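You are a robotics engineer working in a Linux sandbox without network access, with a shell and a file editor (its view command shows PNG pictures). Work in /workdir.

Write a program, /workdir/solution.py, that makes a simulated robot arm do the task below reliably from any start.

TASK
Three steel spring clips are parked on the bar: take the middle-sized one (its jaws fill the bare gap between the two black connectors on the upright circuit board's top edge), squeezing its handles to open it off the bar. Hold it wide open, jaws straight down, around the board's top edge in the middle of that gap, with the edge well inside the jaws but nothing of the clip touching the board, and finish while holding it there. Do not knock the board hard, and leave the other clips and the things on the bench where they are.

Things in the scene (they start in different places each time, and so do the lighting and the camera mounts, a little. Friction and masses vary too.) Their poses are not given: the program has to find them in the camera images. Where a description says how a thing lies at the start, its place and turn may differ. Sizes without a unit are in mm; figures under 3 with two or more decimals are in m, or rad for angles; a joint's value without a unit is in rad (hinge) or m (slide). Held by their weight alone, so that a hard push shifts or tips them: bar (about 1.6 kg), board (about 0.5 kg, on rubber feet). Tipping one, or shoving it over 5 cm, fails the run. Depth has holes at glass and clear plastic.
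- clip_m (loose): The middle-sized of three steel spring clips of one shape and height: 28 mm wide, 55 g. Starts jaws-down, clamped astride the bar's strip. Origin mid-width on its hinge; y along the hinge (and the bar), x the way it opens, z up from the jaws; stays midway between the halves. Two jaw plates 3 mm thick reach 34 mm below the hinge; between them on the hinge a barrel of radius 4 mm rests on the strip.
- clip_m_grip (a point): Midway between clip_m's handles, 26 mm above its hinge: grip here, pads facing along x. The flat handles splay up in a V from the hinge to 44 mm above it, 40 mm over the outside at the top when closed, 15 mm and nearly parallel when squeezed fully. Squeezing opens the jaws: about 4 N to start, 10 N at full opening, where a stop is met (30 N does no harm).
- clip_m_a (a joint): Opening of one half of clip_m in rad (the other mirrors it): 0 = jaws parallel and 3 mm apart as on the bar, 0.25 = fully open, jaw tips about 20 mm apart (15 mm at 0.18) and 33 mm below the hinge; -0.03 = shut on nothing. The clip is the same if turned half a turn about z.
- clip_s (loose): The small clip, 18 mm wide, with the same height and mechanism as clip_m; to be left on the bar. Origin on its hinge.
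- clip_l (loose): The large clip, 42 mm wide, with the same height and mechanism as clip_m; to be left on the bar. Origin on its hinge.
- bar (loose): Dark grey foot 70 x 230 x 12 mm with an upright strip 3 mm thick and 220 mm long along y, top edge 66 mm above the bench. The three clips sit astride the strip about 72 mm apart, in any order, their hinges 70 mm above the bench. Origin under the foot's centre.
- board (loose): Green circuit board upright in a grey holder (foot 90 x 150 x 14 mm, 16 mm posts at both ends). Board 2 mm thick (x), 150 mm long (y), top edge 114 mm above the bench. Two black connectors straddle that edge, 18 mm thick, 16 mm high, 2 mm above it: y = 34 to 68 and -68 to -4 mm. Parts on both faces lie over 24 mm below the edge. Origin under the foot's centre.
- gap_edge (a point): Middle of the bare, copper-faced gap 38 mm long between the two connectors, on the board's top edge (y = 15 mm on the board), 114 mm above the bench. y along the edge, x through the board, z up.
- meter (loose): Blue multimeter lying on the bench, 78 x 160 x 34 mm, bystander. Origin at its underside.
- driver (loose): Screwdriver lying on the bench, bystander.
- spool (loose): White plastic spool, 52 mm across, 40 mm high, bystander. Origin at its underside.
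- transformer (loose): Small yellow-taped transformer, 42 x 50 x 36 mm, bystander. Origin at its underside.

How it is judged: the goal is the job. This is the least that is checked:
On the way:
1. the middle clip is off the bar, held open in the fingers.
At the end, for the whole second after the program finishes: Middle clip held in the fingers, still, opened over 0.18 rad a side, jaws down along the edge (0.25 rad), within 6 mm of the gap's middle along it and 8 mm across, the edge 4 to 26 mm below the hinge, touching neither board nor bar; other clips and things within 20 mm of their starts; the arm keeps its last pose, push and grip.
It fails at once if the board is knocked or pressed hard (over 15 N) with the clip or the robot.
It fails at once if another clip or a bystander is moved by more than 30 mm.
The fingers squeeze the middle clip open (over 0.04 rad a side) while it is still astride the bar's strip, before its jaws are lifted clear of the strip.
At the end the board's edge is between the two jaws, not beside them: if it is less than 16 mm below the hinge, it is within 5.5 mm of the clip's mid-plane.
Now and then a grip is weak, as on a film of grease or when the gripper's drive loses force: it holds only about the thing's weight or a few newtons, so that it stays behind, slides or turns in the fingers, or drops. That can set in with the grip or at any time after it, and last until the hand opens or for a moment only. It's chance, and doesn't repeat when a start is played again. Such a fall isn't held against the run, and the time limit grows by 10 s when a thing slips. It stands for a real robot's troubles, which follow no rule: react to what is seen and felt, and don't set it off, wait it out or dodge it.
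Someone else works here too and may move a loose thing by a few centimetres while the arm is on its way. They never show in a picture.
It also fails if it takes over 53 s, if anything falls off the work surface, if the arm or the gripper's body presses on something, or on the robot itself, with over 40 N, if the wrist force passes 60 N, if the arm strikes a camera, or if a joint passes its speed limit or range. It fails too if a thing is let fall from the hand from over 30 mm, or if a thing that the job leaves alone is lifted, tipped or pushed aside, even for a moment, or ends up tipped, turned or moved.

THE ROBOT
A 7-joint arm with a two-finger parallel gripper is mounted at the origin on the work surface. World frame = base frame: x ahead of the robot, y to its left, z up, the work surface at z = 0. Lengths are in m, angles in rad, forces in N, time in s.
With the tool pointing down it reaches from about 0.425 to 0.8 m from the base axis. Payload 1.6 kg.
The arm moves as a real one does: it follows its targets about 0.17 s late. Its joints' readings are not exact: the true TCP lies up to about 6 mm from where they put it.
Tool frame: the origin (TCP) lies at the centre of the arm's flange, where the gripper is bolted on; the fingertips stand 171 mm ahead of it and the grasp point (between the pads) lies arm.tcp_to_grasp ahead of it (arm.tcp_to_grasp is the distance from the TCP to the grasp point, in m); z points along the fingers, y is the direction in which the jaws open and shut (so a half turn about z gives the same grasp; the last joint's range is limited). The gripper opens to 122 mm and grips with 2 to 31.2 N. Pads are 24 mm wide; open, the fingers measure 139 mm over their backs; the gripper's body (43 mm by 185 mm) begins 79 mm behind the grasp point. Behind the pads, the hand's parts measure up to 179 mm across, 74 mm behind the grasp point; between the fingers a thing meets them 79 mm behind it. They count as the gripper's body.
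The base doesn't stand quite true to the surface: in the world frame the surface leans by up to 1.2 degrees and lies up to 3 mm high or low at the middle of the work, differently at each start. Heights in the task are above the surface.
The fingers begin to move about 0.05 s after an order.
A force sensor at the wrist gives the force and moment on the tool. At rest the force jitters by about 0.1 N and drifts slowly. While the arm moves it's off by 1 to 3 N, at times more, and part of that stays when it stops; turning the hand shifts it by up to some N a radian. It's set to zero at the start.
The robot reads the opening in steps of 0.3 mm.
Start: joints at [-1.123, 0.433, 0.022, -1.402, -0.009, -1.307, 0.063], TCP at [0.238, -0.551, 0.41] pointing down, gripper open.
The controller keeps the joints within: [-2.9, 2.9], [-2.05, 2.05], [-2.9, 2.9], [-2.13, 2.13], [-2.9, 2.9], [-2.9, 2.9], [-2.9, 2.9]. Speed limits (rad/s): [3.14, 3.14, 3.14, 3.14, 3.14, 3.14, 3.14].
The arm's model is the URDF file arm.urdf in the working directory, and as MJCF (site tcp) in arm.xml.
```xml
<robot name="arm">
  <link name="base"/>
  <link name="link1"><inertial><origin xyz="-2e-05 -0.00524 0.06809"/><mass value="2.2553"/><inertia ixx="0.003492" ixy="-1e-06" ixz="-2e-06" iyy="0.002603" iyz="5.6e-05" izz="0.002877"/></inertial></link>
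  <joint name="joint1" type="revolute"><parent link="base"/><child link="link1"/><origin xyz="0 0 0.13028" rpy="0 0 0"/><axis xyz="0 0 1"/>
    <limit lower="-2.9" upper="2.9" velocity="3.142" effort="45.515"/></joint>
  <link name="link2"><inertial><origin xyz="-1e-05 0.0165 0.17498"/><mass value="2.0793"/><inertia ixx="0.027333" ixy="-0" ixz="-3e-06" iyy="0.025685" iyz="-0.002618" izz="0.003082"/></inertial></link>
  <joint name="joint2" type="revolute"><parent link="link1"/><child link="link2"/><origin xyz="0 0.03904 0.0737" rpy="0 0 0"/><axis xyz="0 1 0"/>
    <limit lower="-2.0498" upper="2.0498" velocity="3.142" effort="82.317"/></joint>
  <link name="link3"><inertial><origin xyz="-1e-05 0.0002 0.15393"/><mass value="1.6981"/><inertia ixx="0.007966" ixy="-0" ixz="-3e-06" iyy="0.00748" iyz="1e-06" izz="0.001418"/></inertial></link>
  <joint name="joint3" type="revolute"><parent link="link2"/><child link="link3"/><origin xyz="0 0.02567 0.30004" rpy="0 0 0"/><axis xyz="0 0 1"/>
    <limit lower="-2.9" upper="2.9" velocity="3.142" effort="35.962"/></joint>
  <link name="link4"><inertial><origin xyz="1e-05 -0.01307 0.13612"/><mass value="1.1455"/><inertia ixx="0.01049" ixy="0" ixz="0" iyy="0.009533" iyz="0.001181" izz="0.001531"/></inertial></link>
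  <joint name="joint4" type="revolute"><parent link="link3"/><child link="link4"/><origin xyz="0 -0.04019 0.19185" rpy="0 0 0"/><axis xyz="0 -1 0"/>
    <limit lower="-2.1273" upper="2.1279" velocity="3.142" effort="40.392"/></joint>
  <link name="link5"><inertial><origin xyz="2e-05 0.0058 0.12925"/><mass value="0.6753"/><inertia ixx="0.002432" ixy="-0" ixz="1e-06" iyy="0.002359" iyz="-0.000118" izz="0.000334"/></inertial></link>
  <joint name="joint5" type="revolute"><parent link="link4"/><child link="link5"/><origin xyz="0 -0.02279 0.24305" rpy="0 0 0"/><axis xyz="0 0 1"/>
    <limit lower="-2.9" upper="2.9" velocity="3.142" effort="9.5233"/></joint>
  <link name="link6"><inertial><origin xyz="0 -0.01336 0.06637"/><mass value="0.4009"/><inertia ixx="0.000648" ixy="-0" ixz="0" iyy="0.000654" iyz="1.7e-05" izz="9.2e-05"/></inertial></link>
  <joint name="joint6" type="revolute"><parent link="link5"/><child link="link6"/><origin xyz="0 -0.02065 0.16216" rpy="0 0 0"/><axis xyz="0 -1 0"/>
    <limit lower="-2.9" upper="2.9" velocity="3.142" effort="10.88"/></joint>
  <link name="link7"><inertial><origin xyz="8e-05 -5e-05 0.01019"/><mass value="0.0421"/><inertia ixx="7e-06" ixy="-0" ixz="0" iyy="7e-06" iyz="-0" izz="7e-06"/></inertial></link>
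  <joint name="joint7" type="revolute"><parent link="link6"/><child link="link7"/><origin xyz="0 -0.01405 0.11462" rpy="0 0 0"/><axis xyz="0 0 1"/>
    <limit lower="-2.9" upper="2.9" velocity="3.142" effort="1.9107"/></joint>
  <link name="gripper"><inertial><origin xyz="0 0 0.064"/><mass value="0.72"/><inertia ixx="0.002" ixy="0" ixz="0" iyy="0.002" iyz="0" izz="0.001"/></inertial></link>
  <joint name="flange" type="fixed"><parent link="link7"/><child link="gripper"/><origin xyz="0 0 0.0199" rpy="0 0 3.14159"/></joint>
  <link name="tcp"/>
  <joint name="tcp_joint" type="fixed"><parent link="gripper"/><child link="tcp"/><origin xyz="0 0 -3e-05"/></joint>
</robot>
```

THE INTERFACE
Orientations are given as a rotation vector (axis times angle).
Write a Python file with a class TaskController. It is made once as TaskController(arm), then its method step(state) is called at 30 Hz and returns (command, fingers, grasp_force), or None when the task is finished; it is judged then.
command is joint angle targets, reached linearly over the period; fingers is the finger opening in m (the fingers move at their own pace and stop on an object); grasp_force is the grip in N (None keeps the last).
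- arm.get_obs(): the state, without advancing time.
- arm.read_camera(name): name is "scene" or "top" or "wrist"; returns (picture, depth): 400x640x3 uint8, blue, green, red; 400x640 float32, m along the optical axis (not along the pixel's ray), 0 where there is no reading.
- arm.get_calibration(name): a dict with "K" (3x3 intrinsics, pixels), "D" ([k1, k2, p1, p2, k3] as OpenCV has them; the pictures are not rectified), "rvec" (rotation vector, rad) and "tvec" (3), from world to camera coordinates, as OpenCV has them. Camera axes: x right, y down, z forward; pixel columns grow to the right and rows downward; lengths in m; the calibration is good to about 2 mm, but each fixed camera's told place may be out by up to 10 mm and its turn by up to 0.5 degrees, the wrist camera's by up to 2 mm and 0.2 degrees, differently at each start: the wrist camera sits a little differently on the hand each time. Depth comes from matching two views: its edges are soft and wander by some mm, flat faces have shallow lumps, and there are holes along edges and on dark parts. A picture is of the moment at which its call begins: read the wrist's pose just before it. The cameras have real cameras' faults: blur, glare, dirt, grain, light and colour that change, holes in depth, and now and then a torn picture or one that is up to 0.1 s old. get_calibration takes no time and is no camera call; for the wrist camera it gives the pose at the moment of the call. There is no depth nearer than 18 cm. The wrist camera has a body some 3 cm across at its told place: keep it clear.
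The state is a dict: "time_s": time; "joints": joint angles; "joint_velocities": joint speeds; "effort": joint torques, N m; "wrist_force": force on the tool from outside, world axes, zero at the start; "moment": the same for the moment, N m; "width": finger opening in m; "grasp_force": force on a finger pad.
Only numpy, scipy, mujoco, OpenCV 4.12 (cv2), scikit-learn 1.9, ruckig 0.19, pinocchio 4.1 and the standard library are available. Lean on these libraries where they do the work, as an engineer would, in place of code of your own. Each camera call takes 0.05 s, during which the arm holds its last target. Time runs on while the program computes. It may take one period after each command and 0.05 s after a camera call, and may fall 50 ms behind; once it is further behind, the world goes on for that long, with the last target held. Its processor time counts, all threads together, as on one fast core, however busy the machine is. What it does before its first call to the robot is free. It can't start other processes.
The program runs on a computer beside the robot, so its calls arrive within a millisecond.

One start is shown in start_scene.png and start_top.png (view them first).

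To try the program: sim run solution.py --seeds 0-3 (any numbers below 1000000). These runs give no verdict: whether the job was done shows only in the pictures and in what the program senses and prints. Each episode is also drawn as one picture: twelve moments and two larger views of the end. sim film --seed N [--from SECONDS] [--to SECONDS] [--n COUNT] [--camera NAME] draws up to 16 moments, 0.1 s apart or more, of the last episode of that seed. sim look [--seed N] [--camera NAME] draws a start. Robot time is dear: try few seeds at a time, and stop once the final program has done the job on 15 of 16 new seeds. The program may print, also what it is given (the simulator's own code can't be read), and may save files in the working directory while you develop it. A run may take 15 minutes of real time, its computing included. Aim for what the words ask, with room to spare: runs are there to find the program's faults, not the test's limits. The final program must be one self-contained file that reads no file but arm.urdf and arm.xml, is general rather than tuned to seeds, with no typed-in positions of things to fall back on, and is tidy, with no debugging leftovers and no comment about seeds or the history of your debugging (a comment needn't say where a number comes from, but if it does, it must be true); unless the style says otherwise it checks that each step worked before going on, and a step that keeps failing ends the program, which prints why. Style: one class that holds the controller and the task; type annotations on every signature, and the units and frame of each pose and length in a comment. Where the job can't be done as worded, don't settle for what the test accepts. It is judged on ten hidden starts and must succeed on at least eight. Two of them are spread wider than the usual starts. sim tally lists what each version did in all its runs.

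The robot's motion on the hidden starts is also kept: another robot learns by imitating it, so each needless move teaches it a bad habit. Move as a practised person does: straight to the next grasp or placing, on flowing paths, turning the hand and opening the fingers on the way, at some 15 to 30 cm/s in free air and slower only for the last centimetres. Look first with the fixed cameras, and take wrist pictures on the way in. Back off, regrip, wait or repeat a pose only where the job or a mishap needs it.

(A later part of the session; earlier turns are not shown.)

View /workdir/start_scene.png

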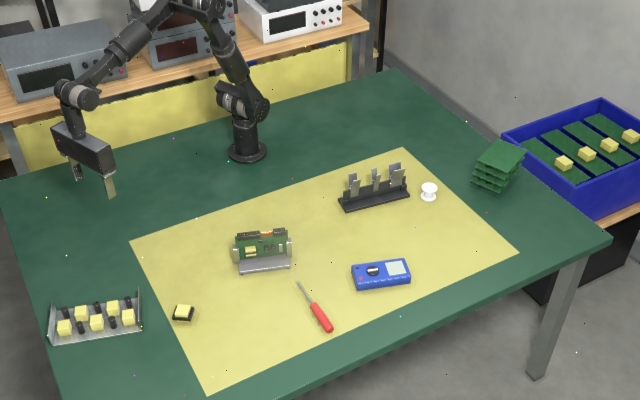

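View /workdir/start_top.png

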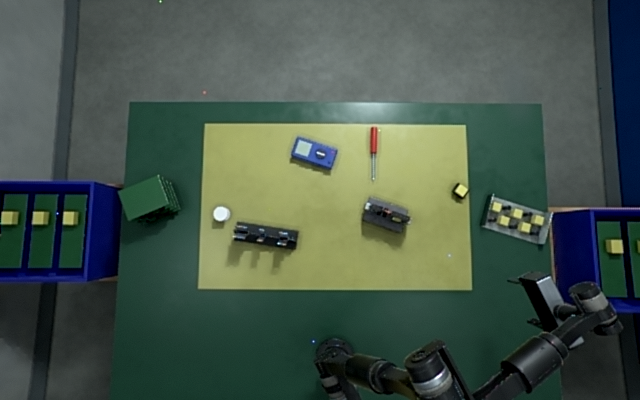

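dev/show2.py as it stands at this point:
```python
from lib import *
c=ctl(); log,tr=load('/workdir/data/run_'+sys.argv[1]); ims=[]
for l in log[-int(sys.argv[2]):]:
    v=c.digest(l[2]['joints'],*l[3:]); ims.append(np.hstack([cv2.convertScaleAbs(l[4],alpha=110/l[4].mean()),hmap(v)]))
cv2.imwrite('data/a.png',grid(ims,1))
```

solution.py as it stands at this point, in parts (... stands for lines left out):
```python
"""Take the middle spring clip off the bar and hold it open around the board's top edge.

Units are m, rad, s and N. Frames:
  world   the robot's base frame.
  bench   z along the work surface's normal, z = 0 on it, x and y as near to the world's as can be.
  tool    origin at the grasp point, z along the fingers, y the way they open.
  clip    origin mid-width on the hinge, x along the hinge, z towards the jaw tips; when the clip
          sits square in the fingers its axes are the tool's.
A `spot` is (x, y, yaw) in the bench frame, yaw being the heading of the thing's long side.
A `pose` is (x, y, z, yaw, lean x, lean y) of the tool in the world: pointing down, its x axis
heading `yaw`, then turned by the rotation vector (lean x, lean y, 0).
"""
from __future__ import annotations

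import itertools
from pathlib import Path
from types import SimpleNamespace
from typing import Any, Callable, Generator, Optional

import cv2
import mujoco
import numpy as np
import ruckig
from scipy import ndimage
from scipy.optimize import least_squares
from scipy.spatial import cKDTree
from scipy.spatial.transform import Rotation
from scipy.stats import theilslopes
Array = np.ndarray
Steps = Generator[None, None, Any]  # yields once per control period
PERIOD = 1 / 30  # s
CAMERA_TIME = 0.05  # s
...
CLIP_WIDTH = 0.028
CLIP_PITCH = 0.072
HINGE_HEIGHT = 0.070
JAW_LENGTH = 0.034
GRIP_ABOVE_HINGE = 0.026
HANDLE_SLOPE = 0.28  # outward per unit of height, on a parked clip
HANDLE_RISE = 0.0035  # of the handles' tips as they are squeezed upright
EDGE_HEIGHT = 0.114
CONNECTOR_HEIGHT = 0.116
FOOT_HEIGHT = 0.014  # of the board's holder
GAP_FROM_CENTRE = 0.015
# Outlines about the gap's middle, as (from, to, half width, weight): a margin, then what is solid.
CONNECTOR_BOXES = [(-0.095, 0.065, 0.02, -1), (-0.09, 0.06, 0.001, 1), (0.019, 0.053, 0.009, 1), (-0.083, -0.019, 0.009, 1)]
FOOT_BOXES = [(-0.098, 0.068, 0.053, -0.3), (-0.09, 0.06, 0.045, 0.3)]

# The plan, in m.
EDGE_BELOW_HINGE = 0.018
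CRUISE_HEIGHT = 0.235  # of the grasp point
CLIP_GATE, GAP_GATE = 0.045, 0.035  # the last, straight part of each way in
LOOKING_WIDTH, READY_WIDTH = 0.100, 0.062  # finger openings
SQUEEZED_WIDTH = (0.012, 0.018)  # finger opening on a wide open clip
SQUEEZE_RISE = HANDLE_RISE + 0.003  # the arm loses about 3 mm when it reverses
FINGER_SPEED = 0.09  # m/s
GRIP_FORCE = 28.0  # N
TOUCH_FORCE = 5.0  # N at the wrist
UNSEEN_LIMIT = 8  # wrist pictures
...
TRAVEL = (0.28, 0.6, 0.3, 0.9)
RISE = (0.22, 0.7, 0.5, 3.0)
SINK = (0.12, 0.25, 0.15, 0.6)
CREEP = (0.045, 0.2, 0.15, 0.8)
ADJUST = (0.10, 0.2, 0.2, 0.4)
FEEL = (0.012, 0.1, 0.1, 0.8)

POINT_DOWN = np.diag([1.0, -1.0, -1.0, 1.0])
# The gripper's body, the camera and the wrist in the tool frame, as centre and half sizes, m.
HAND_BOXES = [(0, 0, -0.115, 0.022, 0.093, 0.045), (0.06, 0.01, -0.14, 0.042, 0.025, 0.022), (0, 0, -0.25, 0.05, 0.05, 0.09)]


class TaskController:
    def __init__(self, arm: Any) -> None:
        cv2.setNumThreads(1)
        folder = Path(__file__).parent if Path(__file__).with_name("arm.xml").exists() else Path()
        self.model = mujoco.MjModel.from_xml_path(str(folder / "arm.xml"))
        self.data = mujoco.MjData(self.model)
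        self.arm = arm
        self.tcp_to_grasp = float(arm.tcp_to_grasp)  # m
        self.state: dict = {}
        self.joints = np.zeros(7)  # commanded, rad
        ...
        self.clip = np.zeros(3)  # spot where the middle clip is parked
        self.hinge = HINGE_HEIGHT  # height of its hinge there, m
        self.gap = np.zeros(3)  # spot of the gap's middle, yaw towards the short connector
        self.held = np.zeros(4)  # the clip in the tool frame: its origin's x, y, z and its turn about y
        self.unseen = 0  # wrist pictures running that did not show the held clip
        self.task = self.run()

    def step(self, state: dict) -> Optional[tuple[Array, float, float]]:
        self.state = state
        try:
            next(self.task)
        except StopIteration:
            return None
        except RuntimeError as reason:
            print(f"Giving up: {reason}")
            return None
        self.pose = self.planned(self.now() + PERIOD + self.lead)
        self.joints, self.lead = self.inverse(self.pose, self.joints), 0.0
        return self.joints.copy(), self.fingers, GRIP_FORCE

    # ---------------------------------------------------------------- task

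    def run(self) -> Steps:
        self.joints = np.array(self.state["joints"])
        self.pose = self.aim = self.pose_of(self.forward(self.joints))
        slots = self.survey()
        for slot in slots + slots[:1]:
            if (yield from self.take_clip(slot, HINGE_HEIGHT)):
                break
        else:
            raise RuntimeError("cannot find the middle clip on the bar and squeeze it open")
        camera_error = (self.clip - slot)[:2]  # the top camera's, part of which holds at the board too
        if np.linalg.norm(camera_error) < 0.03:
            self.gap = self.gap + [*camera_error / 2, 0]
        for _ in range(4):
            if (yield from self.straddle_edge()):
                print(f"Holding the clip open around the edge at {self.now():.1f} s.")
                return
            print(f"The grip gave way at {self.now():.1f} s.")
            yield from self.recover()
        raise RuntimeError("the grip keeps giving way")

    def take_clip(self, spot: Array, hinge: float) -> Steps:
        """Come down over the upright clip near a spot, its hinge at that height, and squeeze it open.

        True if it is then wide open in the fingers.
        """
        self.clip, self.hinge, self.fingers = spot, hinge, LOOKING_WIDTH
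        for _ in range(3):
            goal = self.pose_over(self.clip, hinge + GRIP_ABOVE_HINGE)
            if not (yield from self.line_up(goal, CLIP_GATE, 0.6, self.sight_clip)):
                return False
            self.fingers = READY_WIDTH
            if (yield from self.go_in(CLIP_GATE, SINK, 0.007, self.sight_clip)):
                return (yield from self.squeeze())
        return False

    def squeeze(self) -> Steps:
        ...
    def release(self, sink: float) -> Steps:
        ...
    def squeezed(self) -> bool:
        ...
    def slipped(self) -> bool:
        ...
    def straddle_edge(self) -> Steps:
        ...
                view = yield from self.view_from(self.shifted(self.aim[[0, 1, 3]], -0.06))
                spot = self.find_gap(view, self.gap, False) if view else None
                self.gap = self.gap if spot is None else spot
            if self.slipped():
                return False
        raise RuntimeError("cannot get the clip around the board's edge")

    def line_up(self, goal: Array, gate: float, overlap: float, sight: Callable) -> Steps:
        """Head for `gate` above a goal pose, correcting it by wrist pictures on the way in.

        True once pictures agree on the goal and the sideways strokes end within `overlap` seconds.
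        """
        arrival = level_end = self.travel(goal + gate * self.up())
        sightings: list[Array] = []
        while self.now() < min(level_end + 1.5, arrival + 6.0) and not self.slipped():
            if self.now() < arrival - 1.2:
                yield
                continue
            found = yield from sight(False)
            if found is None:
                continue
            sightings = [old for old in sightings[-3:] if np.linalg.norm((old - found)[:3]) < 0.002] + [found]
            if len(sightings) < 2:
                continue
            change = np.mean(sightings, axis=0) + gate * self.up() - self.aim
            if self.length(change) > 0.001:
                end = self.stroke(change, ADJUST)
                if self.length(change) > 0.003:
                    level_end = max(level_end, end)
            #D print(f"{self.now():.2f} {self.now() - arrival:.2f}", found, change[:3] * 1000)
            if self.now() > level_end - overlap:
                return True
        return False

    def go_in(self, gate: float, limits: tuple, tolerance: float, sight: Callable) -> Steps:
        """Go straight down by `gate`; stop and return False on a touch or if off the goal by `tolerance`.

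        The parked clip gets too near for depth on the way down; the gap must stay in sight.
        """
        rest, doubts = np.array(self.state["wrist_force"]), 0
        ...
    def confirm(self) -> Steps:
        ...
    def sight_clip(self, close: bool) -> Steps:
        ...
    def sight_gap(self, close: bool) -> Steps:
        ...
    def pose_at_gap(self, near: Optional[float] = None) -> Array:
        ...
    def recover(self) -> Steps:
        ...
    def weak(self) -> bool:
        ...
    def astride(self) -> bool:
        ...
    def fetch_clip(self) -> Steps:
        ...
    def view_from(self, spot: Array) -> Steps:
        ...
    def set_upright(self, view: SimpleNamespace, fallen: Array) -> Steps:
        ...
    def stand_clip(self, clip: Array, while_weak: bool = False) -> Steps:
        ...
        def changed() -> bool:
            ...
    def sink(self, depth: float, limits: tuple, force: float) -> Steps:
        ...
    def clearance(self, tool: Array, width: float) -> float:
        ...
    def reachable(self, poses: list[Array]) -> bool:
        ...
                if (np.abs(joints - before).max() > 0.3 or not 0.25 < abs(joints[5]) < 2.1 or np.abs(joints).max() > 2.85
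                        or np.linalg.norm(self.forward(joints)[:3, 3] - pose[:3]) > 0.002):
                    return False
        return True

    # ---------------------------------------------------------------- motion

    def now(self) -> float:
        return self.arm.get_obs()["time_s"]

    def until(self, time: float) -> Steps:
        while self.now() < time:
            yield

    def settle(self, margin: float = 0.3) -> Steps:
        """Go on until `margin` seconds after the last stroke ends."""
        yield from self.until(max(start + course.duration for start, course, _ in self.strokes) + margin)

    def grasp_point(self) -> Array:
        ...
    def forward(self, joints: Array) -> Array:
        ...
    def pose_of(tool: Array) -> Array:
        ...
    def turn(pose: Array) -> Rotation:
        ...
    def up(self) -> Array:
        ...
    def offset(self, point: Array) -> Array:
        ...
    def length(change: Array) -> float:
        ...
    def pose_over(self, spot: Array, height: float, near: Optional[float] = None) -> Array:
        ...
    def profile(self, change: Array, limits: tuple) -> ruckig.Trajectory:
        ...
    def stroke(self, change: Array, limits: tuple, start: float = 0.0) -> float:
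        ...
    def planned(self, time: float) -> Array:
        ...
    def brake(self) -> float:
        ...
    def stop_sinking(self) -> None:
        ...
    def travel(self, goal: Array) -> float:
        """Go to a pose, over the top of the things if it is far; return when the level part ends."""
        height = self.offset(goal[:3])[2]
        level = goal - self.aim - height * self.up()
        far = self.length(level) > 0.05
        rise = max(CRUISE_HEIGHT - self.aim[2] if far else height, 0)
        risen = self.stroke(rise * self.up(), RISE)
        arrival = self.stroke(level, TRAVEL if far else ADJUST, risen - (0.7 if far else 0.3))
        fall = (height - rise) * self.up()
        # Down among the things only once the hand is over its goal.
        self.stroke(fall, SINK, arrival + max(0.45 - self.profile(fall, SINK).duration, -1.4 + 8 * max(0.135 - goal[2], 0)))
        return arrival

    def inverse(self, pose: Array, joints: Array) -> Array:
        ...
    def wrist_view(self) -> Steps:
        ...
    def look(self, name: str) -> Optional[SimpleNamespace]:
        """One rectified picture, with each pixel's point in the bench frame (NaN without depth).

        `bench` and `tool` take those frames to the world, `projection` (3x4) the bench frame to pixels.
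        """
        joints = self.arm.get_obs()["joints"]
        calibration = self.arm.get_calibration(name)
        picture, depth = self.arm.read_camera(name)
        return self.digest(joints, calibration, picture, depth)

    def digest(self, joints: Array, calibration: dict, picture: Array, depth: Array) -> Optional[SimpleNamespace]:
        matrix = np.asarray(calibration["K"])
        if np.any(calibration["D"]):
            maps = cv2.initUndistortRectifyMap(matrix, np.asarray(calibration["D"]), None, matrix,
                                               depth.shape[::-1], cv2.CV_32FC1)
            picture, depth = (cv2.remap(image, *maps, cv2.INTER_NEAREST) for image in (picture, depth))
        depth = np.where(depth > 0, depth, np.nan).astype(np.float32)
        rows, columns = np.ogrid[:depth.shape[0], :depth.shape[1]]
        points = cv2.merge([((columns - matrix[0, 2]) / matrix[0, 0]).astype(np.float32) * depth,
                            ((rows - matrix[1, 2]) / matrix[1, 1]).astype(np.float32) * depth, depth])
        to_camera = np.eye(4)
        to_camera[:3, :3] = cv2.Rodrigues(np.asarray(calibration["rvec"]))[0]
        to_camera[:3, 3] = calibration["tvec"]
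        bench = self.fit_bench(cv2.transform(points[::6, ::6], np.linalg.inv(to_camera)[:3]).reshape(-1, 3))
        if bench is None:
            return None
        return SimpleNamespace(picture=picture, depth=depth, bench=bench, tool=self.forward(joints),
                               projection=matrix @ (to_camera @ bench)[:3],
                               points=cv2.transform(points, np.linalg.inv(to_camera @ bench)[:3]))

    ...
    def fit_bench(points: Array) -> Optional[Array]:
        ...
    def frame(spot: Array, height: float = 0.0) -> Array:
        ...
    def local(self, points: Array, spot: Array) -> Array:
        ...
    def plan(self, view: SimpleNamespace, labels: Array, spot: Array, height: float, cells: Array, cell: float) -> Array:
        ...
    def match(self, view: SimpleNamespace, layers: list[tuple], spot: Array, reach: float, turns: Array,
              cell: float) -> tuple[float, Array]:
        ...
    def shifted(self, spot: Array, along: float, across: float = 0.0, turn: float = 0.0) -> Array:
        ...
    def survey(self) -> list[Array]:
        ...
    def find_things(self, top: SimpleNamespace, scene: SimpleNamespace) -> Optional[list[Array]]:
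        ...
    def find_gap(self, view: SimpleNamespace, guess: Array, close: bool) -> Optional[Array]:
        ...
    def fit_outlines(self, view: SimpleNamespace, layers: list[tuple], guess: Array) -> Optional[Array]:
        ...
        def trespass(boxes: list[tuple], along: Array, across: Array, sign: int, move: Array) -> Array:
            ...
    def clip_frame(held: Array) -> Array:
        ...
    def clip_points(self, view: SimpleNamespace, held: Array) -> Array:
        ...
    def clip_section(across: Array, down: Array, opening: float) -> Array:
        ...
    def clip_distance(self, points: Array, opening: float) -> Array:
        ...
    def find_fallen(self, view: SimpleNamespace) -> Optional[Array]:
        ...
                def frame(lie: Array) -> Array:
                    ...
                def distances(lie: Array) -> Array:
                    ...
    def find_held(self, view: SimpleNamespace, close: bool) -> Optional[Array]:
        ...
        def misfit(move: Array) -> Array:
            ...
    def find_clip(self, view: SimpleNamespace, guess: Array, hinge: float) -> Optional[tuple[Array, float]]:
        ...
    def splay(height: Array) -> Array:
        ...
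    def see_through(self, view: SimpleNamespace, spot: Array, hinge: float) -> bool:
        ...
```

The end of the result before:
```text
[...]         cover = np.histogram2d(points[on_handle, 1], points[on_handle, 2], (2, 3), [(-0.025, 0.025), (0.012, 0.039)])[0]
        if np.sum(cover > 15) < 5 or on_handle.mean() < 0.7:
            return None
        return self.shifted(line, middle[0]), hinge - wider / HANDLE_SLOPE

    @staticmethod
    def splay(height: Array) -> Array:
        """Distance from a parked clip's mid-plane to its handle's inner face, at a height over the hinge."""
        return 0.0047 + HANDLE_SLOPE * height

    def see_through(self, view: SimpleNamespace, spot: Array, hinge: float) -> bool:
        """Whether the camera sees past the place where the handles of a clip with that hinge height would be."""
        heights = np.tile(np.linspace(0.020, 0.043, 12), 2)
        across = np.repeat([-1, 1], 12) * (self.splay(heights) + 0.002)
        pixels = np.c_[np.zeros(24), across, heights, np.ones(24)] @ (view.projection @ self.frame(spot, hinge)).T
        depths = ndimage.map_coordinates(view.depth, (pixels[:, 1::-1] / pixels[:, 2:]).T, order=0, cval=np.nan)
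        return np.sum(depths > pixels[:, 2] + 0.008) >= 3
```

```bash
cd /workdir; cp solution.py dev/sol_v3_debug.py; python3 - <<'E'
import re
s=open('solution.py').read()
s=re.sub(r'^ *#[DEF] .*\n','',s,flags=re.M)
def rep(a,b):
    global s
    assert a in s,a; s=s.replace(a,b)
rep('''        self.clip, self.hinge, self.fingers = spot, hinge, LOOKING_WIDTH
        for _ in range(3):
''','''        self.clip, self.hinge = spot, hinge
        for _ in range(3):
            self.fingers = LOOKING_WIDTH
''')
rep('''        """One rectified picture, with each''','''        """A view: one rectified depth picture, with each''')
rep('''with each pixel's point in the bench frame (NaN without depth).

        `bench` and `tool` take those frames to the world, `projection` (3x4) the bench frame to pixels.
''','''with each pixel's point in the bench frame (NaN if none).

        `bench` and `tool` take those frames to the world, `projection` (3x4) the bench frame to pixels.
        None if the bench is not made out.
''')
rep('''        picture, depth = self.arm.read_camera(name)
        return self.digest(joints, calibration, picture, depth)

    def digest(self, joints: Array, calibration: dict, picture: Array, depth: Array) -> Optional[SimpleNamespace]:
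''','''        depth = self.arm.read_camera(name)[1]
''')
rep("picture, depth = (cv2.remap(image, *maps, cv2.INTER_NEAREST) for image in (picture, depth))","depth = cv2.remap(depth, *maps, cv2.INTER_NEAREST)")
rep("SimpleNamespace(picture=picture, depth=depth","SimpleNamespace(depth=depth")
rep("class TaskController:\n",'''class TaskController:
    """The task is one generator that queues strokes and takes pictures; `step` turns the strokes into commands."""

''')
rep("    def run(self) -> Steps:\n",'    def run(self) -> Steps:\n        """The whole task; raises RuntimeError with the reason if a step keeps failing."""\n')
rep("    def step(self, state: dict) -> Optional[tuple[Array, float, float]]:\n",'    def step(self, state: dict) -> Optional[tuple[Array, float, float]]:\n        """Joint targets (rad), finger opening (m) and grip (N) for the next period; None at the end."""\n')
rep("    def now(self) -> float:\n",'    def now(self) -> float:\n        """The robot\'s time in s, which runs on during camera calls."""\n')
rep("    def until(self, time: float) -> Steps:\n",'    def until(self, time: float) -> Steps:\n        """Let the strokes run until a time."""\n')
rep("        True once pictures agree on the goal and the sideways strokes end within `overlap` seconds.\n","        `sight(close)` takes a picture and gives the goal it shows, `close` being true on the last part.\n        True once pictures agree on the goal and the sideways strokes end within `overlap` seconds.\n")
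rep("sight: Callable)","sight: Callable[[bool], Steps])")
rep("        # Down among the things only once the hand is over its goal.\n","        # The fall blends with the end of the level part; the lower the goal, the later it starts.\n")
rep("Units are m, rad, s and N. Frames:","Every length and height is in m, angle in rad, time in s and force in N. Frames:")
rep("heading `yaw`, then turned by the rotation vector (lean x, lean y, 0).\n","heading `yaw`, then turned by the rotation vector (lean x, lean y, 0).\nA `height` is over the bench unless it says otherwise.\n")
rep("""CONNECTOR_BOXES = [(-0.095, 0.065, 0.02, -1), (-0.09, 0.06, 0.001, 1), (0.019""","""CONNECTOR_BOXES = [(-0.095, 0.065, 0.02, -1), (-0.09, 0.06, 0.001, 1),
                   (0.019""")
rep("(0.06, 0.01, -0.14, 0.042, 0.025, 0.022), (0, 0,","(0.06, 0.01, -0.14, 0.042, 0.025, 0.022),\n              (0, 0,")
open('solution.py','w').write(s)
E
awk '/def astride/,/def find_things/' solution.py; wc -l solution.py
```

```bash
cd /workdir; sim run solution.py --seeds 100-107
```

```text
    def astride(self) -> bool:
        """Whether the held clip's jaws are still around what it was taken from, or the board's edge."""
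        tips = np.linalg.solve(self.bench, self.forward(self.state["joints"]) @ [0, 0, self.held[2] + JAW_LENGTH, 1])[:3]
        return any(np.all(np.abs(self.local(tips, spot)[:2]) < 0.01) and tips[2] < top
                   for spot, top in ((self.clip, self.hinge - 0.006), (self.gap, EDGE_HEIGHT - 0.002)))

    def fetch_clip(self) -> Steps:
        """Look for the lost clip, stand it up if it has fallen over, and take it; True if that worked."""
        self.fingers = LOOKING_WIDTH
        here = self.aim[[0, 1, 3]]
        for along, across in ((0, 0), (-0.12, 0.05), (0.1, -0.05), (-0.25, 0)):
            view = yield from self.view_from(self.shifted(here, along, across))
            if view is None:
                continue
            for hinge in np.arange(JAW_LENGTH, 0.15, 0.007):
                upright = self.find_clip(view, here, hinge)
                if upright:
                    return (yield from self.take_clip(*upright))
            fallen = self.find_fallen(view)
            if fallen is not None:
                view = yield from self.view_from(self.shifted(np.array([*fallen[:2, 3], here[2]]), -0.05))
                fallen = self.find_fallen(view) if view else None
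            if fallen is not None:
                spot = yield from self.set_upright(view, fallen)
                return spot is not None and (yield from self.take_clip(spot, JAW_LENGTH))
        raise RuntimeError("the clip is lost, or lies where it cannot be made out")

    def view_from(self, spot: Array) -> Steps:
        """A wrist view from rest at cruising height over a spot, or None if that is out of reach."""
        pose = self.pose_over(spot, CRUISE_HEIGHT, self.aim[3])
        if not self.reachable([pose]):
            return None
        self.travel(pose)
        yield from self.settle()
        return (yield from self.wrist_view())

    def set_upright(self, view: SimpleNamespace, fallen: Array) -> Steps:
        """Pick up a clip lying at `fallen` (clip to bench) with the hand leaning, and stand it on its jaws.

        Returns the spot where it then stands, or None if it got away.
        """
        points = view.points[::3, ::3][view.points[::3, ::3, 2] > 0.008]
        others = points[self.clip_distance((points - fallen[:3, 3]) @ fallen[:3, :3], 0.0) > 0.008]
        others = others[cKDTree(others).query(others, 8)[0][:, -1] < 0.008]  # without the stray points along edges
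        self.clutter = np.vstack([self.clutter[np.linalg.norm(self.clutter[:, :2] - fallen[:2, 3], axis=1) > 0.1], others])
        grip = fallen @ [0, 0, -0.035, 1]
        jaws = np.arctan2(fallen[1, 2], fallen[0, 2])
        for lean, side in itertools.product((0.7, 0.5, 0.9, 0.35), (1, -1)):
            tool = self.frame(np.array([*grip[:2], jaws + (side < 0) * np.pi]), max(grip[2] + 0.004, 0.023))
            tool = view.bench @ tool @ POINT_DOWN @ self.clip_frame(np.array([0, 0, 0, side * lean]))
            pose = self.pose_of(tool)
            if self.clearance(tool, READY_WIDTH) > 0.005 and self.reachable([pose + 0.2 * self.up(), pose]):
                break
        else:
            raise RuntimeError("there is no room for the hand where the clip has fallen")
        self.fingers = READY_WIDTH
        self.travel(pose + 0.05 * self.up())
        yield from self.settle(-0.3)
        if (yield from self.sink(0.05, SINK, TOUCH_FORCE)):
            return None
        self.fingers = 0.0
        yield from self.until(self.now() + 0.6)
        spot = yield from self.stand_clip(np.linalg.inv(tool) @ view.bench @ fallen)
        yield from self.release(HANDLE_RISE if self.squeezed() else 0.0)
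        return spot

    def stand_clip(self, clip: Array, while_weak: bool = False) -> Steps:
        """Stand the clip, held at `clip` (clip to tool), on its jaws on the nearest free spot of the bench.

        Returns that spot, or None if on the way the clip drops or, `while_weak`, the grip's force comes back.
        """
        def changed() -> bool:
            return self.state["width"] < SQUEEZED_WIDTH[0] or (while_weak and self.squeezed())

        places = self.aim[:2] + np.mgrid[-0.3:0.31:0.03, -0.3:0.31:0.03].reshape(2, -1).T
        places = places[(cKDTree(self.clutter[:, :2]).query(places)[0] > 0.075) & (np.abs(np.hypot(*places.T) - 0.58) < 0.12)]
        places = places[np.argsort(np.linalg.norm(places - self.aim[:2], axis=1))]
        for place, turn in itertools.product(places[:40], (0, 0.5, -0.5, 1, -1, 1.6, -1.6, 2.3, -2.3, 3.1)):
            spot = np.array([*place, self.aim[3] + np.arctan2(-clip[1, 0], clip[1, 1]) + turn])
            tool = self.bench @ self.frame(spot, JAW_LENGTH) @ POINT_DOWN @ np.linalg.inv(clip)
            pose = self.pose_of(tool)
            if self.clearance(tool, READY_WIDTH) > 0.025 and self.reachable(
                    [self.aim + (CRUISE_HEIGHT - self.aim[2]) * self.up(), pose + 0.17 * self.up(), pose]):
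                break
        else:
            raise RuntimeError("there is no free place to stand the clip")
        self.travel(pose + 0.012 * self.up())
        while self.strokes and not changed():
            yield
        if changed():
            yield from self.until(self.brake() + 0.25)
            return None
        yield from self.sink(0.022, FEEL, 2.0)
        return spot

    def sink(self, depth: float, limits: tuple, force: float) -> Steps:
        """Go straight down by `depth`; stop early and return True if something pushes up with `force`."""
        rest = self.state["wrist_force"][2]
        end = self.stroke(-depth * self.up(), limits) + 0.2
        while self.now() < end:
            yield
            if self.state["wrist_force"][2] - rest > force:
                self.stop_sinking()
                return True
        return False

    def clearance(self, tool: Array, width: float) -> float:
        """The least distance from the hand at `tool` (tool to world), fingers `width` apart, to the things."""
        reach = width / 2 + 0.005
        parts = np.array(HAND_BOXES + [(0, side * reach, -0.034, 0.012, 0.005, 0.046) for side in (-1, 1)])
        to_bench = np.linalg.inv(self.bench) @ tool
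        near = self.clutter[np.linalg.norm(self.clutter[:, :2] - to_bench[:2, 3], axis=1) < 0.35]
        columns = np.vstack([near * [1, 1, share] for share in (1, 0.7, 0.4)] + [[0, 0, 0]])
        points = (columns - to_bench[:3, 3]) @ to_bench[:3, :3]
        return min(np.max(np.abs(points - part[:3]) - part[3:], axis=1).min() for part in parts)

    def reachable(self, poses: list[Array]) -> bool:
        """Whether the arm can pass through these poses from here, without a jump or a sharply bent wrist."""
        joints = self.joints
        for start, end in zip([self.aim] + poses, poses):
            for pose in np.linspace(start, end, int(self.length(end - start) / 0.02) + 2)[1:]:
                before, joints = joints, self.inverse(pose, joints)
                if (np.abs(joints - before).max() > 0.3 or not 0.25 < abs(joints[5]) < 2.1 or np.abs(joints).max() > 2.85
                        or np.linalg.norm(self.forward(joints)[:3, 3] - pose[:3]) > 0.002):
                    return False
        return True

    # ---------------------------------------------------------------- motion

    def now(self) -> float:
        """The robot's time in s, which runs on during camera calls."""
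        return self.arm.get_obs()["time_s"]

    def until(self, time: float) -> Steps:
        """Let the strokes run until a time."""
        while self.now() < time:
            yield

    def settle(self, margin: float = 0.3) -> Steps:
        """Go on until `margin` seconds after the last stroke ends."""
        yield from self.until(max(start + course.duration for start, course, _ in self.strokes) + margin)

    def grasp_point(self) -> Array:
        """Where the grasp point is measured to be, in the world."""
        return self.forward(self.state["joints"])[:3, 3]

    def forward(self, joints: Array) -> Array:
        """The 4x4 transform from the tool frame to the world at these joint angles."""
        self.data.qpos[:] = joints
        mujoco.mj_kinematics(self.model, self.data)
        tool = np.eye(4)
        tool[:3, :3] = self.data.site_xmat[0].reshape(3, 3)
        tool[:3, 3] = self.data.site_xpos[0] + tool[:3, 2] * self.tcp_to_grasp
        return tool

    @staticmethod
    def pose_of(tool: Array) -> Array:
        """The pose of a tool-to-world transform, its yaw within half a turn of the bearing from the base."""
        lean = np.array([tool[1, 2], -tool[0, 2], 0]) / np.sinc(np.arccos(min(-tool[2, 2], 1)) / np.pi)
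        heading = Rotation.from_rotvec(-lean).apply(tool[:3, 0])
        bearing = np.arctan2(tool[1, 3], tool[0, 3])
        yaw = bearing + (np.arctan2(heading[1], heading[0]) - bearing + np.pi) % (2 * np.pi) - np.pi
        return np.array([*tool[:3, 3], yaw, *lean[:2]])

    @staticmethod
    def turn(pose: Array) -> Rotation:
        """The rotation from the tool frame to the world in a pose."""
        return Rotation.from_rotvec([pose[4], pose[5], 0]) * Rotation.from_euler("xz", [np.pi, pose[3]])

    def up(self) -> Array:
        """The change of pose per metre of rise off the bench."""
        return np.r_[self.bench[:3, 2], 0, 0, 0]

    def offset(self, point: Array) -> Array:
        """A world point relative to where the grasp point is heading, in the bench's axes."""
        return (point - self.aim[:3]) @ self.bench[:3, :3]

    @staticmethod
    def length(change: Array) -> float:
        """The size of a change of pose in m, a radian counting as 0.12 m."""
        return float(np.linalg.norm(change * [1, 1, 1, 0.12, 0.12, 0.12]))

    def pose_over(self, spot: Array, height: float, near: Optional[float] = None) -> Array:
        """The pose square to the bench, `height` over a spot, its yaw the half turn closest to `near`.

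        Without `near`, the yaw closest to the present one that leaves the last joint within its range.
        """
        point = self.bench[:3, :3] @ [spot[0], spot[1], height] + self.bench[:3, 3]
        if near is None:
            bearing = np.arctan2(point[1], point[0])
            near = np.clip(self.aim[3], bearing - 1.05, bearing + 1.05)
        yaw = near + (spot[2] - near + np.pi / 2) % np.pi - np.pi / 2
        return np.array([*point, yaw, -self.bench[1, 2], self.bench[0, 2]])

    def profile(self, change: Array, limits: tuple) -> ruckig.Trajectory:
        """A jerk-limited course from 0 to 1 for a change of pose."""
        speed, acceleration, deceleration, jerk = np.array(limits) / max(self.length(change), 1e-4)
        motion, course = ruckig.InputParameter(1), ruckig.Trajectory(1)
        motion.current_position, motion.target_position = [0.0], [1.0]
        motion.max_velocity, motion.max_jerk = [speed], [jerk]
        motion.max_acceleration, motion.min_acceleration = [acceleration], [-deceleration]
        ruckig.Ruckig(1).calculate(motion, course)
        return course

    def stroke(self, change: Array, limits: tuple, start: float = 0.0) -> float:
        """Add a straight stroke, from time `start` or now, to those under way; return when it ends.

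        Strokes that overlap add up to one flowing path.
        """
        start, course = max(start, self.now()), self.profile(change, limits)
        self.strokes.append((start, course, change))
        self.aim = self.aim + change
        return start + course.duration

    def planned(self, time: float) -> Array:
        """The pose that the strokes give for a time."""
        self.strokes = [stroke for stroke in self.strokes if time < stroke[0] + stroke[1].duration]
        return self.aim - sum((1 - course.at_time(max(time - start, 0))[0][0]) * change
                              for start, course, change in self.strokes)

    def brake(self) -> float:
        """Replace all strokes by one that comes evenly to rest; return when it ends."""
        start = self.now()
        here = self.planned(start)
        velocity = (self.planned(start + 0.01) - here) / 0.01
        seconds = max(self.length(velocity) / 0.7, PERIOD)
        motion, course = ruckig.InputParameter(1), ruckig.Trajectory(1)
        motion.control_interface = ruckig.ControlInterface.Velocity
        motion.current_position, motion.current_velocity = [0.0], [2 / seconds]
        motion.max_acceleration, motion.max_jerk = [2 / seconds ** 2], [np.inf]
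        ruckig.Ruckig(1).calculate(motion, course)
        self.strokes, self.aim = [(start, course, velocity * seconds / 2)], here + velocity * seconds / 2
        return start + seconds

    def stop_sinking(self) -> None:
        """Drop all strokes and hold the height the hand is at, so that its lag takes it no further down."""
        self.strokes, self.aim = [], self.pose + max(self.grasp_point()[2] - self.pose[2], 0) * self.up()

    def travel(self, goal: Array) -> float:
        """Go to a pose, over the top of the things if it is far; return when the level part ends."""
        height = self.offset(goal[:3])[2]
        level = goal - self.aim - height * self.up()
        far = self.length(level) > 0.05
        rise = max(CRUISE_HEIGHT - self.aim[2] if far else height, 0)
        risen = self.stroke(rise * self.up(), RISE)
        arrival = self.stroke(level, TRAVEL if far else ADJUST, risen - (0.7 if far else 0.3))
        fall = (height - rise) * self.up()
        # The fall blends with the end of the level part; the lower the goal, the later it starts.
        self.stroke(fall, SINK, arrival + max(0.45 - self.profile(fall, SINK).duration, -1.4 + 8 * max(0.135 - goal[2], 0)))
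        return arrival

    def inverse(self, pose: Array, joints: Array) -> Array:
        """The joint angles near `joints` for a pose, by damped least squares; the third joint stays as it is."""
        turn, jacobian = self.turn(pose), np.zeros((6, 7))
        for _ in range(3):
            tool = self.forward(joints)
            mujoco.mj_comPos(self.model, self.data)
            mujoco.mj_jac(self.model, self.data, jacobian[:3], jacobian[3:], tool[:3, 3].copy(),
                          self.model.site_bodyid[0])
            jacobian[:, 2] = 0
            error = np.r_[pose[:3] - tool[:3, 3], (turn * Rotation.from_matrix(tool[:3, :3].T)).as_rotvec()]
            change = jacobian.T @ np.linalg.solve(jacobian @ jacobian.T + 1e-4 * np.eye(6), error)
            joints = np.clip(joints + change, *(self.model.jnt_range + [0.02, -0.02]).T)
        return joints

    # ---------------------------------------------------------------- seeing

    def wrist_view(self) -> Steps:
        """Take a wrist picture on the move, spreading the hold it causes over the commands around it."""
        yield
        self.lead = CAMERA_TIME / 2
        yield
        return self.look("wrist")

    def look(self, name: str) -> Optional[SimpleNamespace]:
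        """A view: one rectified depth picture, with each pixel's point in the bench frame (NaN if none).

        `bench` and `tool` take those frames to the world, `projection` (3x4) the bench frame to pixels.
        None if the bench is not made out.
        """
        joints = self.arm.get_obs()["joints"]
        calibration = self.arm.get_calibration(name)
        depth = self.arm.read_camera(name)[1]
        matrix = np.asarray(calibration["K"])
        if np.any(calibration["D"]):
            maps = cv2.initUndistortRectifyMap(matrix, np.asarray(calibration["D"]), None, matrix,
                                               depth.shape[::-1], cv2.CV_32FC1)
            depth = cv2.remap(depth, *maps, cv2.INTER_NEAREST)
        depth = np.where(depth > 0, depth, np.nan).astype(np.float32)
        rows, columns = np.ogrid[:depth.shape[0], :depth.shape[1]]
        points = cv2.merge([((columns - matrix[0, 2]) / matrix[0, 0]).astype(np.float32) * depth,
                            ((rows - matrix[1, 2]) / matrix[1, 1]).astype(np.float32) * depth, depth])
        to_camera = np.eye(4)
        to_camera[:3, :3] = cv2.Rodrigues(np.asarray(calibration["rvec"]))[0]
        to_camera[:3, 3] = calibration["tvec"]
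        bench = self.fit_bench(cv2.transform(points[::6, ::6], np.linalg.inv(to_camera)[:3]).reshape(-1, 3))
        if bench is None:
            return None
        return SimpleNamespace(depth=depth, bench=bench, tool=self.forward(joints),
                               projection=matrix @ (to_camera @ bench)[:3],
                               points=cv2.transform(points, np.linalg.inv(to_camera @ bench)[:3]))

    @staticmethod
    def fit_bench(points: Array) -> Optional[Array]:
        """The bench-to-world transform, from world points most of which lie on the surface."""
        points = points[(np.abs(points[:, 2]) < 0.05) & (np.hypot(points[:, 0], points[:, 1]) < 0.9)]
        if len(points) < 300:
            return None
        design = np.c_[points[:, :2], np.ones(len(points))]
        error = points[:, 2] - np.median(points[:, 2])
        for _ in range(5):
            kept = np.abs(error) < 3 * np.median(np.abs(error))
            plane = np.linalg.lstsq(design[kept], points[kept, 2], rcond=None)[0]
            error = points[:, 2] - design @ plane
        bench = np.eye(4)
        bench[:3, :3] = Rotation.from_rotvec([plane[1], -plane[0], 0]).as_matrix()
        bench[2, 3] = plane[2]
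        return bench

    @staticmethod
    def frame(spot: Array, height: float = 0.0) -> Array:
        """The 4x4 transform to the bench frame from the frame at `height` over a spot, x along its yaw."""
        cos, sin = np.cos(spot[2]), np.sin(spot[2])
        return np.array([[cos, -sin, 0, spot[0]], [sin, cos, 0, spot[1]], [0, 0, 1, height], [0, 0, 0, 1]])

    def local(self, points: Array, spot: Array) -> Array:
        """Bench points as (along, across, height) about a spot."""
        frame = self.frame(spot)
        return (points - frame[:3, 3]) @ frame[:3, :3]

    def plan(self, view: SimpleNamespace, labels: Array, spot: Array, height: float, cells: Array, cell: float) -> Array:
        """A label image as seen on the level plane at `height`, `cells` (along, across) to each side of a spot."""
        grid = np.array([[cell, 0, -cells[0] * cell], [0, cell, -cells[1] * cell], [0, 0, 0], [0, 0, 1]])
        return cv2.warpPerspective(labels, view.projection @ self.frame(spot, height) @ grid, tuple(2 * cells + 1),
                                   flags=cv2.INTER_LINEAR | cv2.WARP_INVERSE_MAP)

    def match(self, view: SimpleNamespace, layers: list[tuple], spot: Array, reach: float, turns: Array,
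              cell: float) -> tuple[float, Array]:
        """Best fit of a thing's outlines within `reach` of a spot: the agreeing area (m^2) and its spot.

        A layer is (labels, height, boxes). The labels are +1 for pixels that end at that height, -1 for
        those that pass it, 0 if unknown. The boxes are (from, to, half width, weight), painted in turn.
        """
        extent = np.abs([box for layer in layers for box in layer[2]]).max(axis=0)
        cells = (np.array([extent[:2].max(), extent[2]]) / cell).astype(int) + 1
        across, along = (axis * cell for axis in np.ogrid[-cells[1]:cells[1] + 1, -cells[0]:cells[0] + 1])
        templates = np.zeros((len(layers), *(2 * cells[::-1] + 1)), np.float32)
        for template, (_, _, boxes) in zip(templates, layers):
            for start, end, half, weight in boxes:
                cover = (np.clip(np.minimum(along - start, end - along) / cell + 0.5, 0, 1)
                         * np.clip((half - np.abs(across)) / cell + 0.5, 0, 1))
                template += cover * (weight - template)
        steps, best = int(reach / cell), (-np.inf, spot)
        for turn in turns:
            turned, scores = spot + [0, 0, turn], 0
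            for template, (labels, height, _) in zip(templates, layers):
                plan = self.plan(view, labels, turned, height, cells + steps, cell)
                scores += (cv2.matchTemplate(np.maximum(plan, 0), template, cv2.TM_CCORR)
                           + cv2.matchTemplate(np.minimum(plan, 0), np.maximum(template, 0), cv2.TM_CCORR))
            _, score, _, place = cv2.minMaxLoc(scores * cell ** 2)
            if score > best[0]:
                best = (score, self.shifted(turned, *(np.array(place) - steps) * cell))
        return best

    def shifted(self, spot: Array, along: float, across: float = 0.0, turn: float = 0.0) -> Array:
        """A spot moved in its own frame."""
        return np.array([*(self.frame(spot) @ [along, across, 0, 1])[:2], spot[2] + turn])

    def survey(self) -> list[Array]:
        """Find the things roughly with the fixed cameras; return the clips' spots, the likeliest middle one first."""
        for _ in range(5):
            top, scene = self.look("top"), self.look("scene")
            slots = self.find_things(top, scene) if top and scene else None
            if slots:
                return slots
        raise RuntimeError("the fixed cameras do not show the bar and the board")

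    def find_things(self, top: SimpleNamespace, scene: SimpleNamespace) -> Optional[list[Array]]:
935 solution.py
```

```text
seed 100: ran (13.68 s)
  peaks (forces smoothed over 0.04 s; joint_speed as a share of its limit): {'wrist_N': 6.64, 'joint_speed': 0.36}
  printed:
    Holding the clip open around the edge at 12.4 s.
seed 101: ran (10.75 s)
  peaks (forces smoothed over 0.04 s; joint_speed as a share of its limit): {'wrist_N': 4.72, 'joint_speed': 0.27}
  printed:
    Holding the clip open around the edge at 9.4 s.
seed 102: ran (12.75 s)
  peaks (forces smoothed over 0.04 s; joint_speed as a share of its limit): {'wrist_N': 4.08, 'joint_speed': 0.28}; upsets: ['board was moved 26 mm at 8.3 s']
  printed:
    Holding the clip open around the edge at 11.4 s.
seed 103: ran (11.32 s)
  peaks (forces smoothed over 0.04 s; joint_speed as a share of its limit): {'wrist_N': 4.58, 'joint_speed': 0.2}; upsets: ['board was moved 18 mm at 3.0 s']
  printed:
    Holding the clip open around the edge at 10.0 s.
seed 104: ran (11.07 s)
  peaks (forces smoothed over 0.04 s; joint_speed as a share of its limit): {'wrist_N': 4.76, 'joint_speed': 0.34}
  printed:
    Holding the clip open around the edge at 9.8 s.
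seed 105: ran (13.6 s)
  peaks (forces smoothed over 0.04 s; joint_speed as a share of its limit): {'wrist_N': 7.65, 'joint_speed': 0.27}; upsets: ['board was moved 29 mm at 9.1 s']
  printed:
    Holding the clip open around the edge at 12.3 s.
seed 106: ran (11.3 s)
  peaks (forces smoothed over 0.04 s; joint_speed as a share of its limit): {'wrist_N': 5.59, 'joint_speed': 0.26}
  printed:
    Holding the clip open around the edge at 10.0 s.
seed 107: ran (10.85 s)
  peaks (forces smoothed over 0.04 s; joint_speed as a share of its limit): {'wrist_N': 3.3, 'joint_speed': 0.27}
  printed:
    Holding the clip open around the edge at 9.6 s.
seed 100 drawn, picture: /workdir/pics/film_62_100.png
seed 101 drawn, picture: /workdir/pics/film_62_101.png
seed 102 drawn, picture: /workdir/pics/film_62_102.png
seed 103 drawn, picture: /workdir/pics/film_62_103.png
seed 104 drawn, picture: /workdir/pics/film_62_104.png
seed 105 drawn, picture: /workdir/pics/film_62_105.png
seed 106 drawn, picture: /workdir/pics/film_62_106.png
seed 107 drawn, picture: /workdir/pics/film_62_107.png
8 run
```

```bash
cd /workdir; sim run solution.py --seeds 108-115 | grep -v drawn; sim tally | tail -3; python3 - <<'E'
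import cv2,numpy as np,glob
ims=[]
for s in range(100,116):
    i=cv2.imread(sorted(glob.glob(f'pics/film_*_{s}.png'))[-1])[675:,:600]
    c=cv2.resize(i[150:400,200:360],None,fx=1.5,fy=1.5,interpolation=cv2.INTER_CUBIC); c=cv2.resize(cv2.convertScaleAbs(c,alpha=115/c.mean()),None,fx=1,fy=1); cv2.putText(c,str(s),(4,18),0,.6,(0,0,255),2); ims.append(c)
g=np.vstack([np.hstack(ims[:8]),np.hstack(ims[8:])]); cv2.imwrite('data/a.png',g)
E
```

View /workdir/data/a.png

```text
seed 108: ran (11.5 s)
  peaks (forces smoothed over 0.04 s; joint_speed as a share of its limit): {'wrist_N': 3.97, 'joint_speed': 0.39}; upsets: ['board was moved 27 mm at 1.7 s']
  printed:
    Holding the clip open around the edge at 10.2 s.
seed 109: ran (10.98 s)
  peaks (forces smoothed over 0.04 s; joint_speed as a share of its limit): {'wrist_N': 4.1, 'joint_speed': 0.34}
  printed:
    Holding the clip open around the edge at 9.7 s.
seed 110: ran (10.68 s)
  peaks (forces smoothed over 0.04 s; joint_speed as a share of its limit): {'wrist_N': 3.86, 'joint_speed': 0.3}
  printed:
    Holding the clip open around the edge at 9.4 s.
seed 111: ran (11.38 s)
  peaks (forces smoothed over 0.04 s; joint_speed as a share of its limit): {'wrist_N': 5.24, 'joint_speed': 0.25}
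  printed:
    Holding the clip open around the edge at 10.1 s.
seed 112: ran (11.33 s)
  peaks (forces smoothed over 0.04 s; joint_speed as a share of its limit): {'wrist_N': 4.61, 'joint_speed': 0.32}
  printed:
    Holding the clip open around the edge at 10.0 s.
seed 113: ran (10.83 s)
  peaks (forces smoothed over 0.04 s; joint_speed as a share of its limit): {'wrist_N': 3.0, 'joint_speed': 0.27}
  printed:
    Holding the clip open around the edge at 9.5 s.
seed 114: ran (11.25 s)
  peaks (forces smoothed over 0.04 s; joint_speed as a share of its limit): {'wrist_N': 5.0, 'joint_speed': 0.25}
  printed:
    Holding the clip open around the edge at 9.9 s.
seed 115: ran (11.03 s)
  peaks (forces smoothed over 0.04 s; joint_speed as a share of its limit): {'wrist_N': 4.13, 'joint_speed': 0.3}
  printed:
    Holding the clip open around the edge at 9.7 s.
8 run
version 20, rec.py: 1 runs, on seeds 49; peak wrist force 7 N, highest fall 18 mm, largest shift of a thing to be left alone 2 mm
version 21, rec.py: 1 runs, on seeds 50; peak wrist force 7 N, highest fall 0 mm, largest shift of a thing to be left alone 4 mm
version 22, solution.py as it stands: 16 runs, on seeds 100-115; peak wrist force 8 N, highest fall 0 mm, largest shift of a thing to be left alone 1 mm
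```

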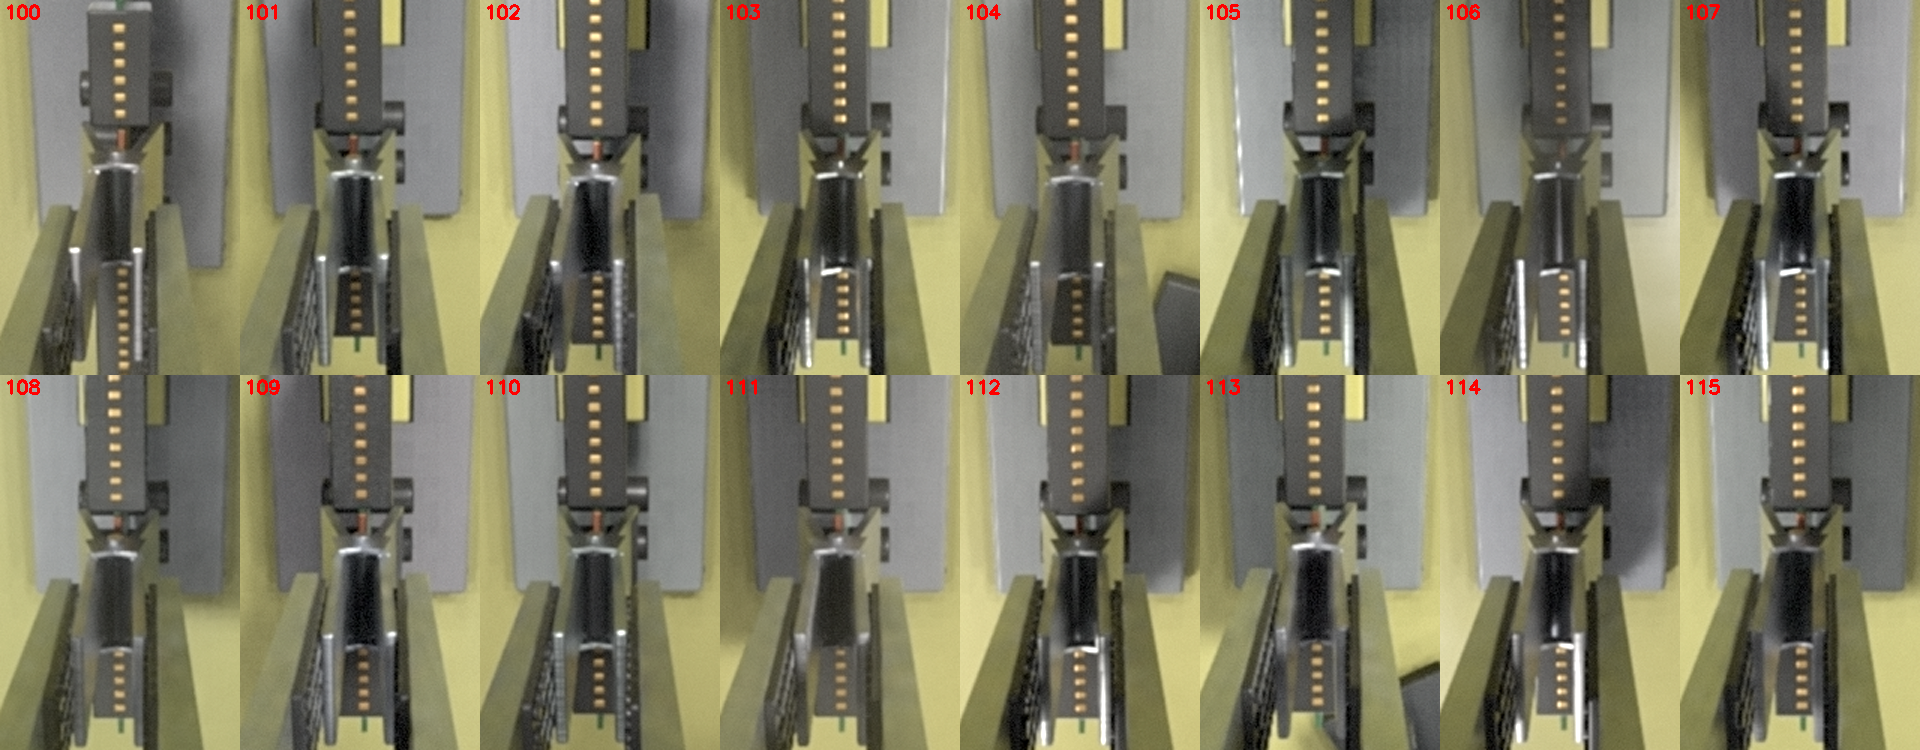

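```bash
cd /workdir; rm -rf data dev rec.py __pycache__; grep -nE 'print\(|seed|#[DEF] ' solution.py; ls; sim tally | tail -1
```

```text
115:            print(f"Giving up: {reason}")
138:                print(f"Holding the clip open around the edge at {self.now():.1f} s.")
140:            print(f"The grip gave way at {self.now():.1f} s.")
arm.urdf
arm.xml
pics
solution.py
start_scene.png
start_top.png
version 22, solution.py as it stands: 16 runs, on seeds 100-115; peak wrist force 8 N, highest fall 0 mm, largest shift of a thing to be left alone 1 mm
```

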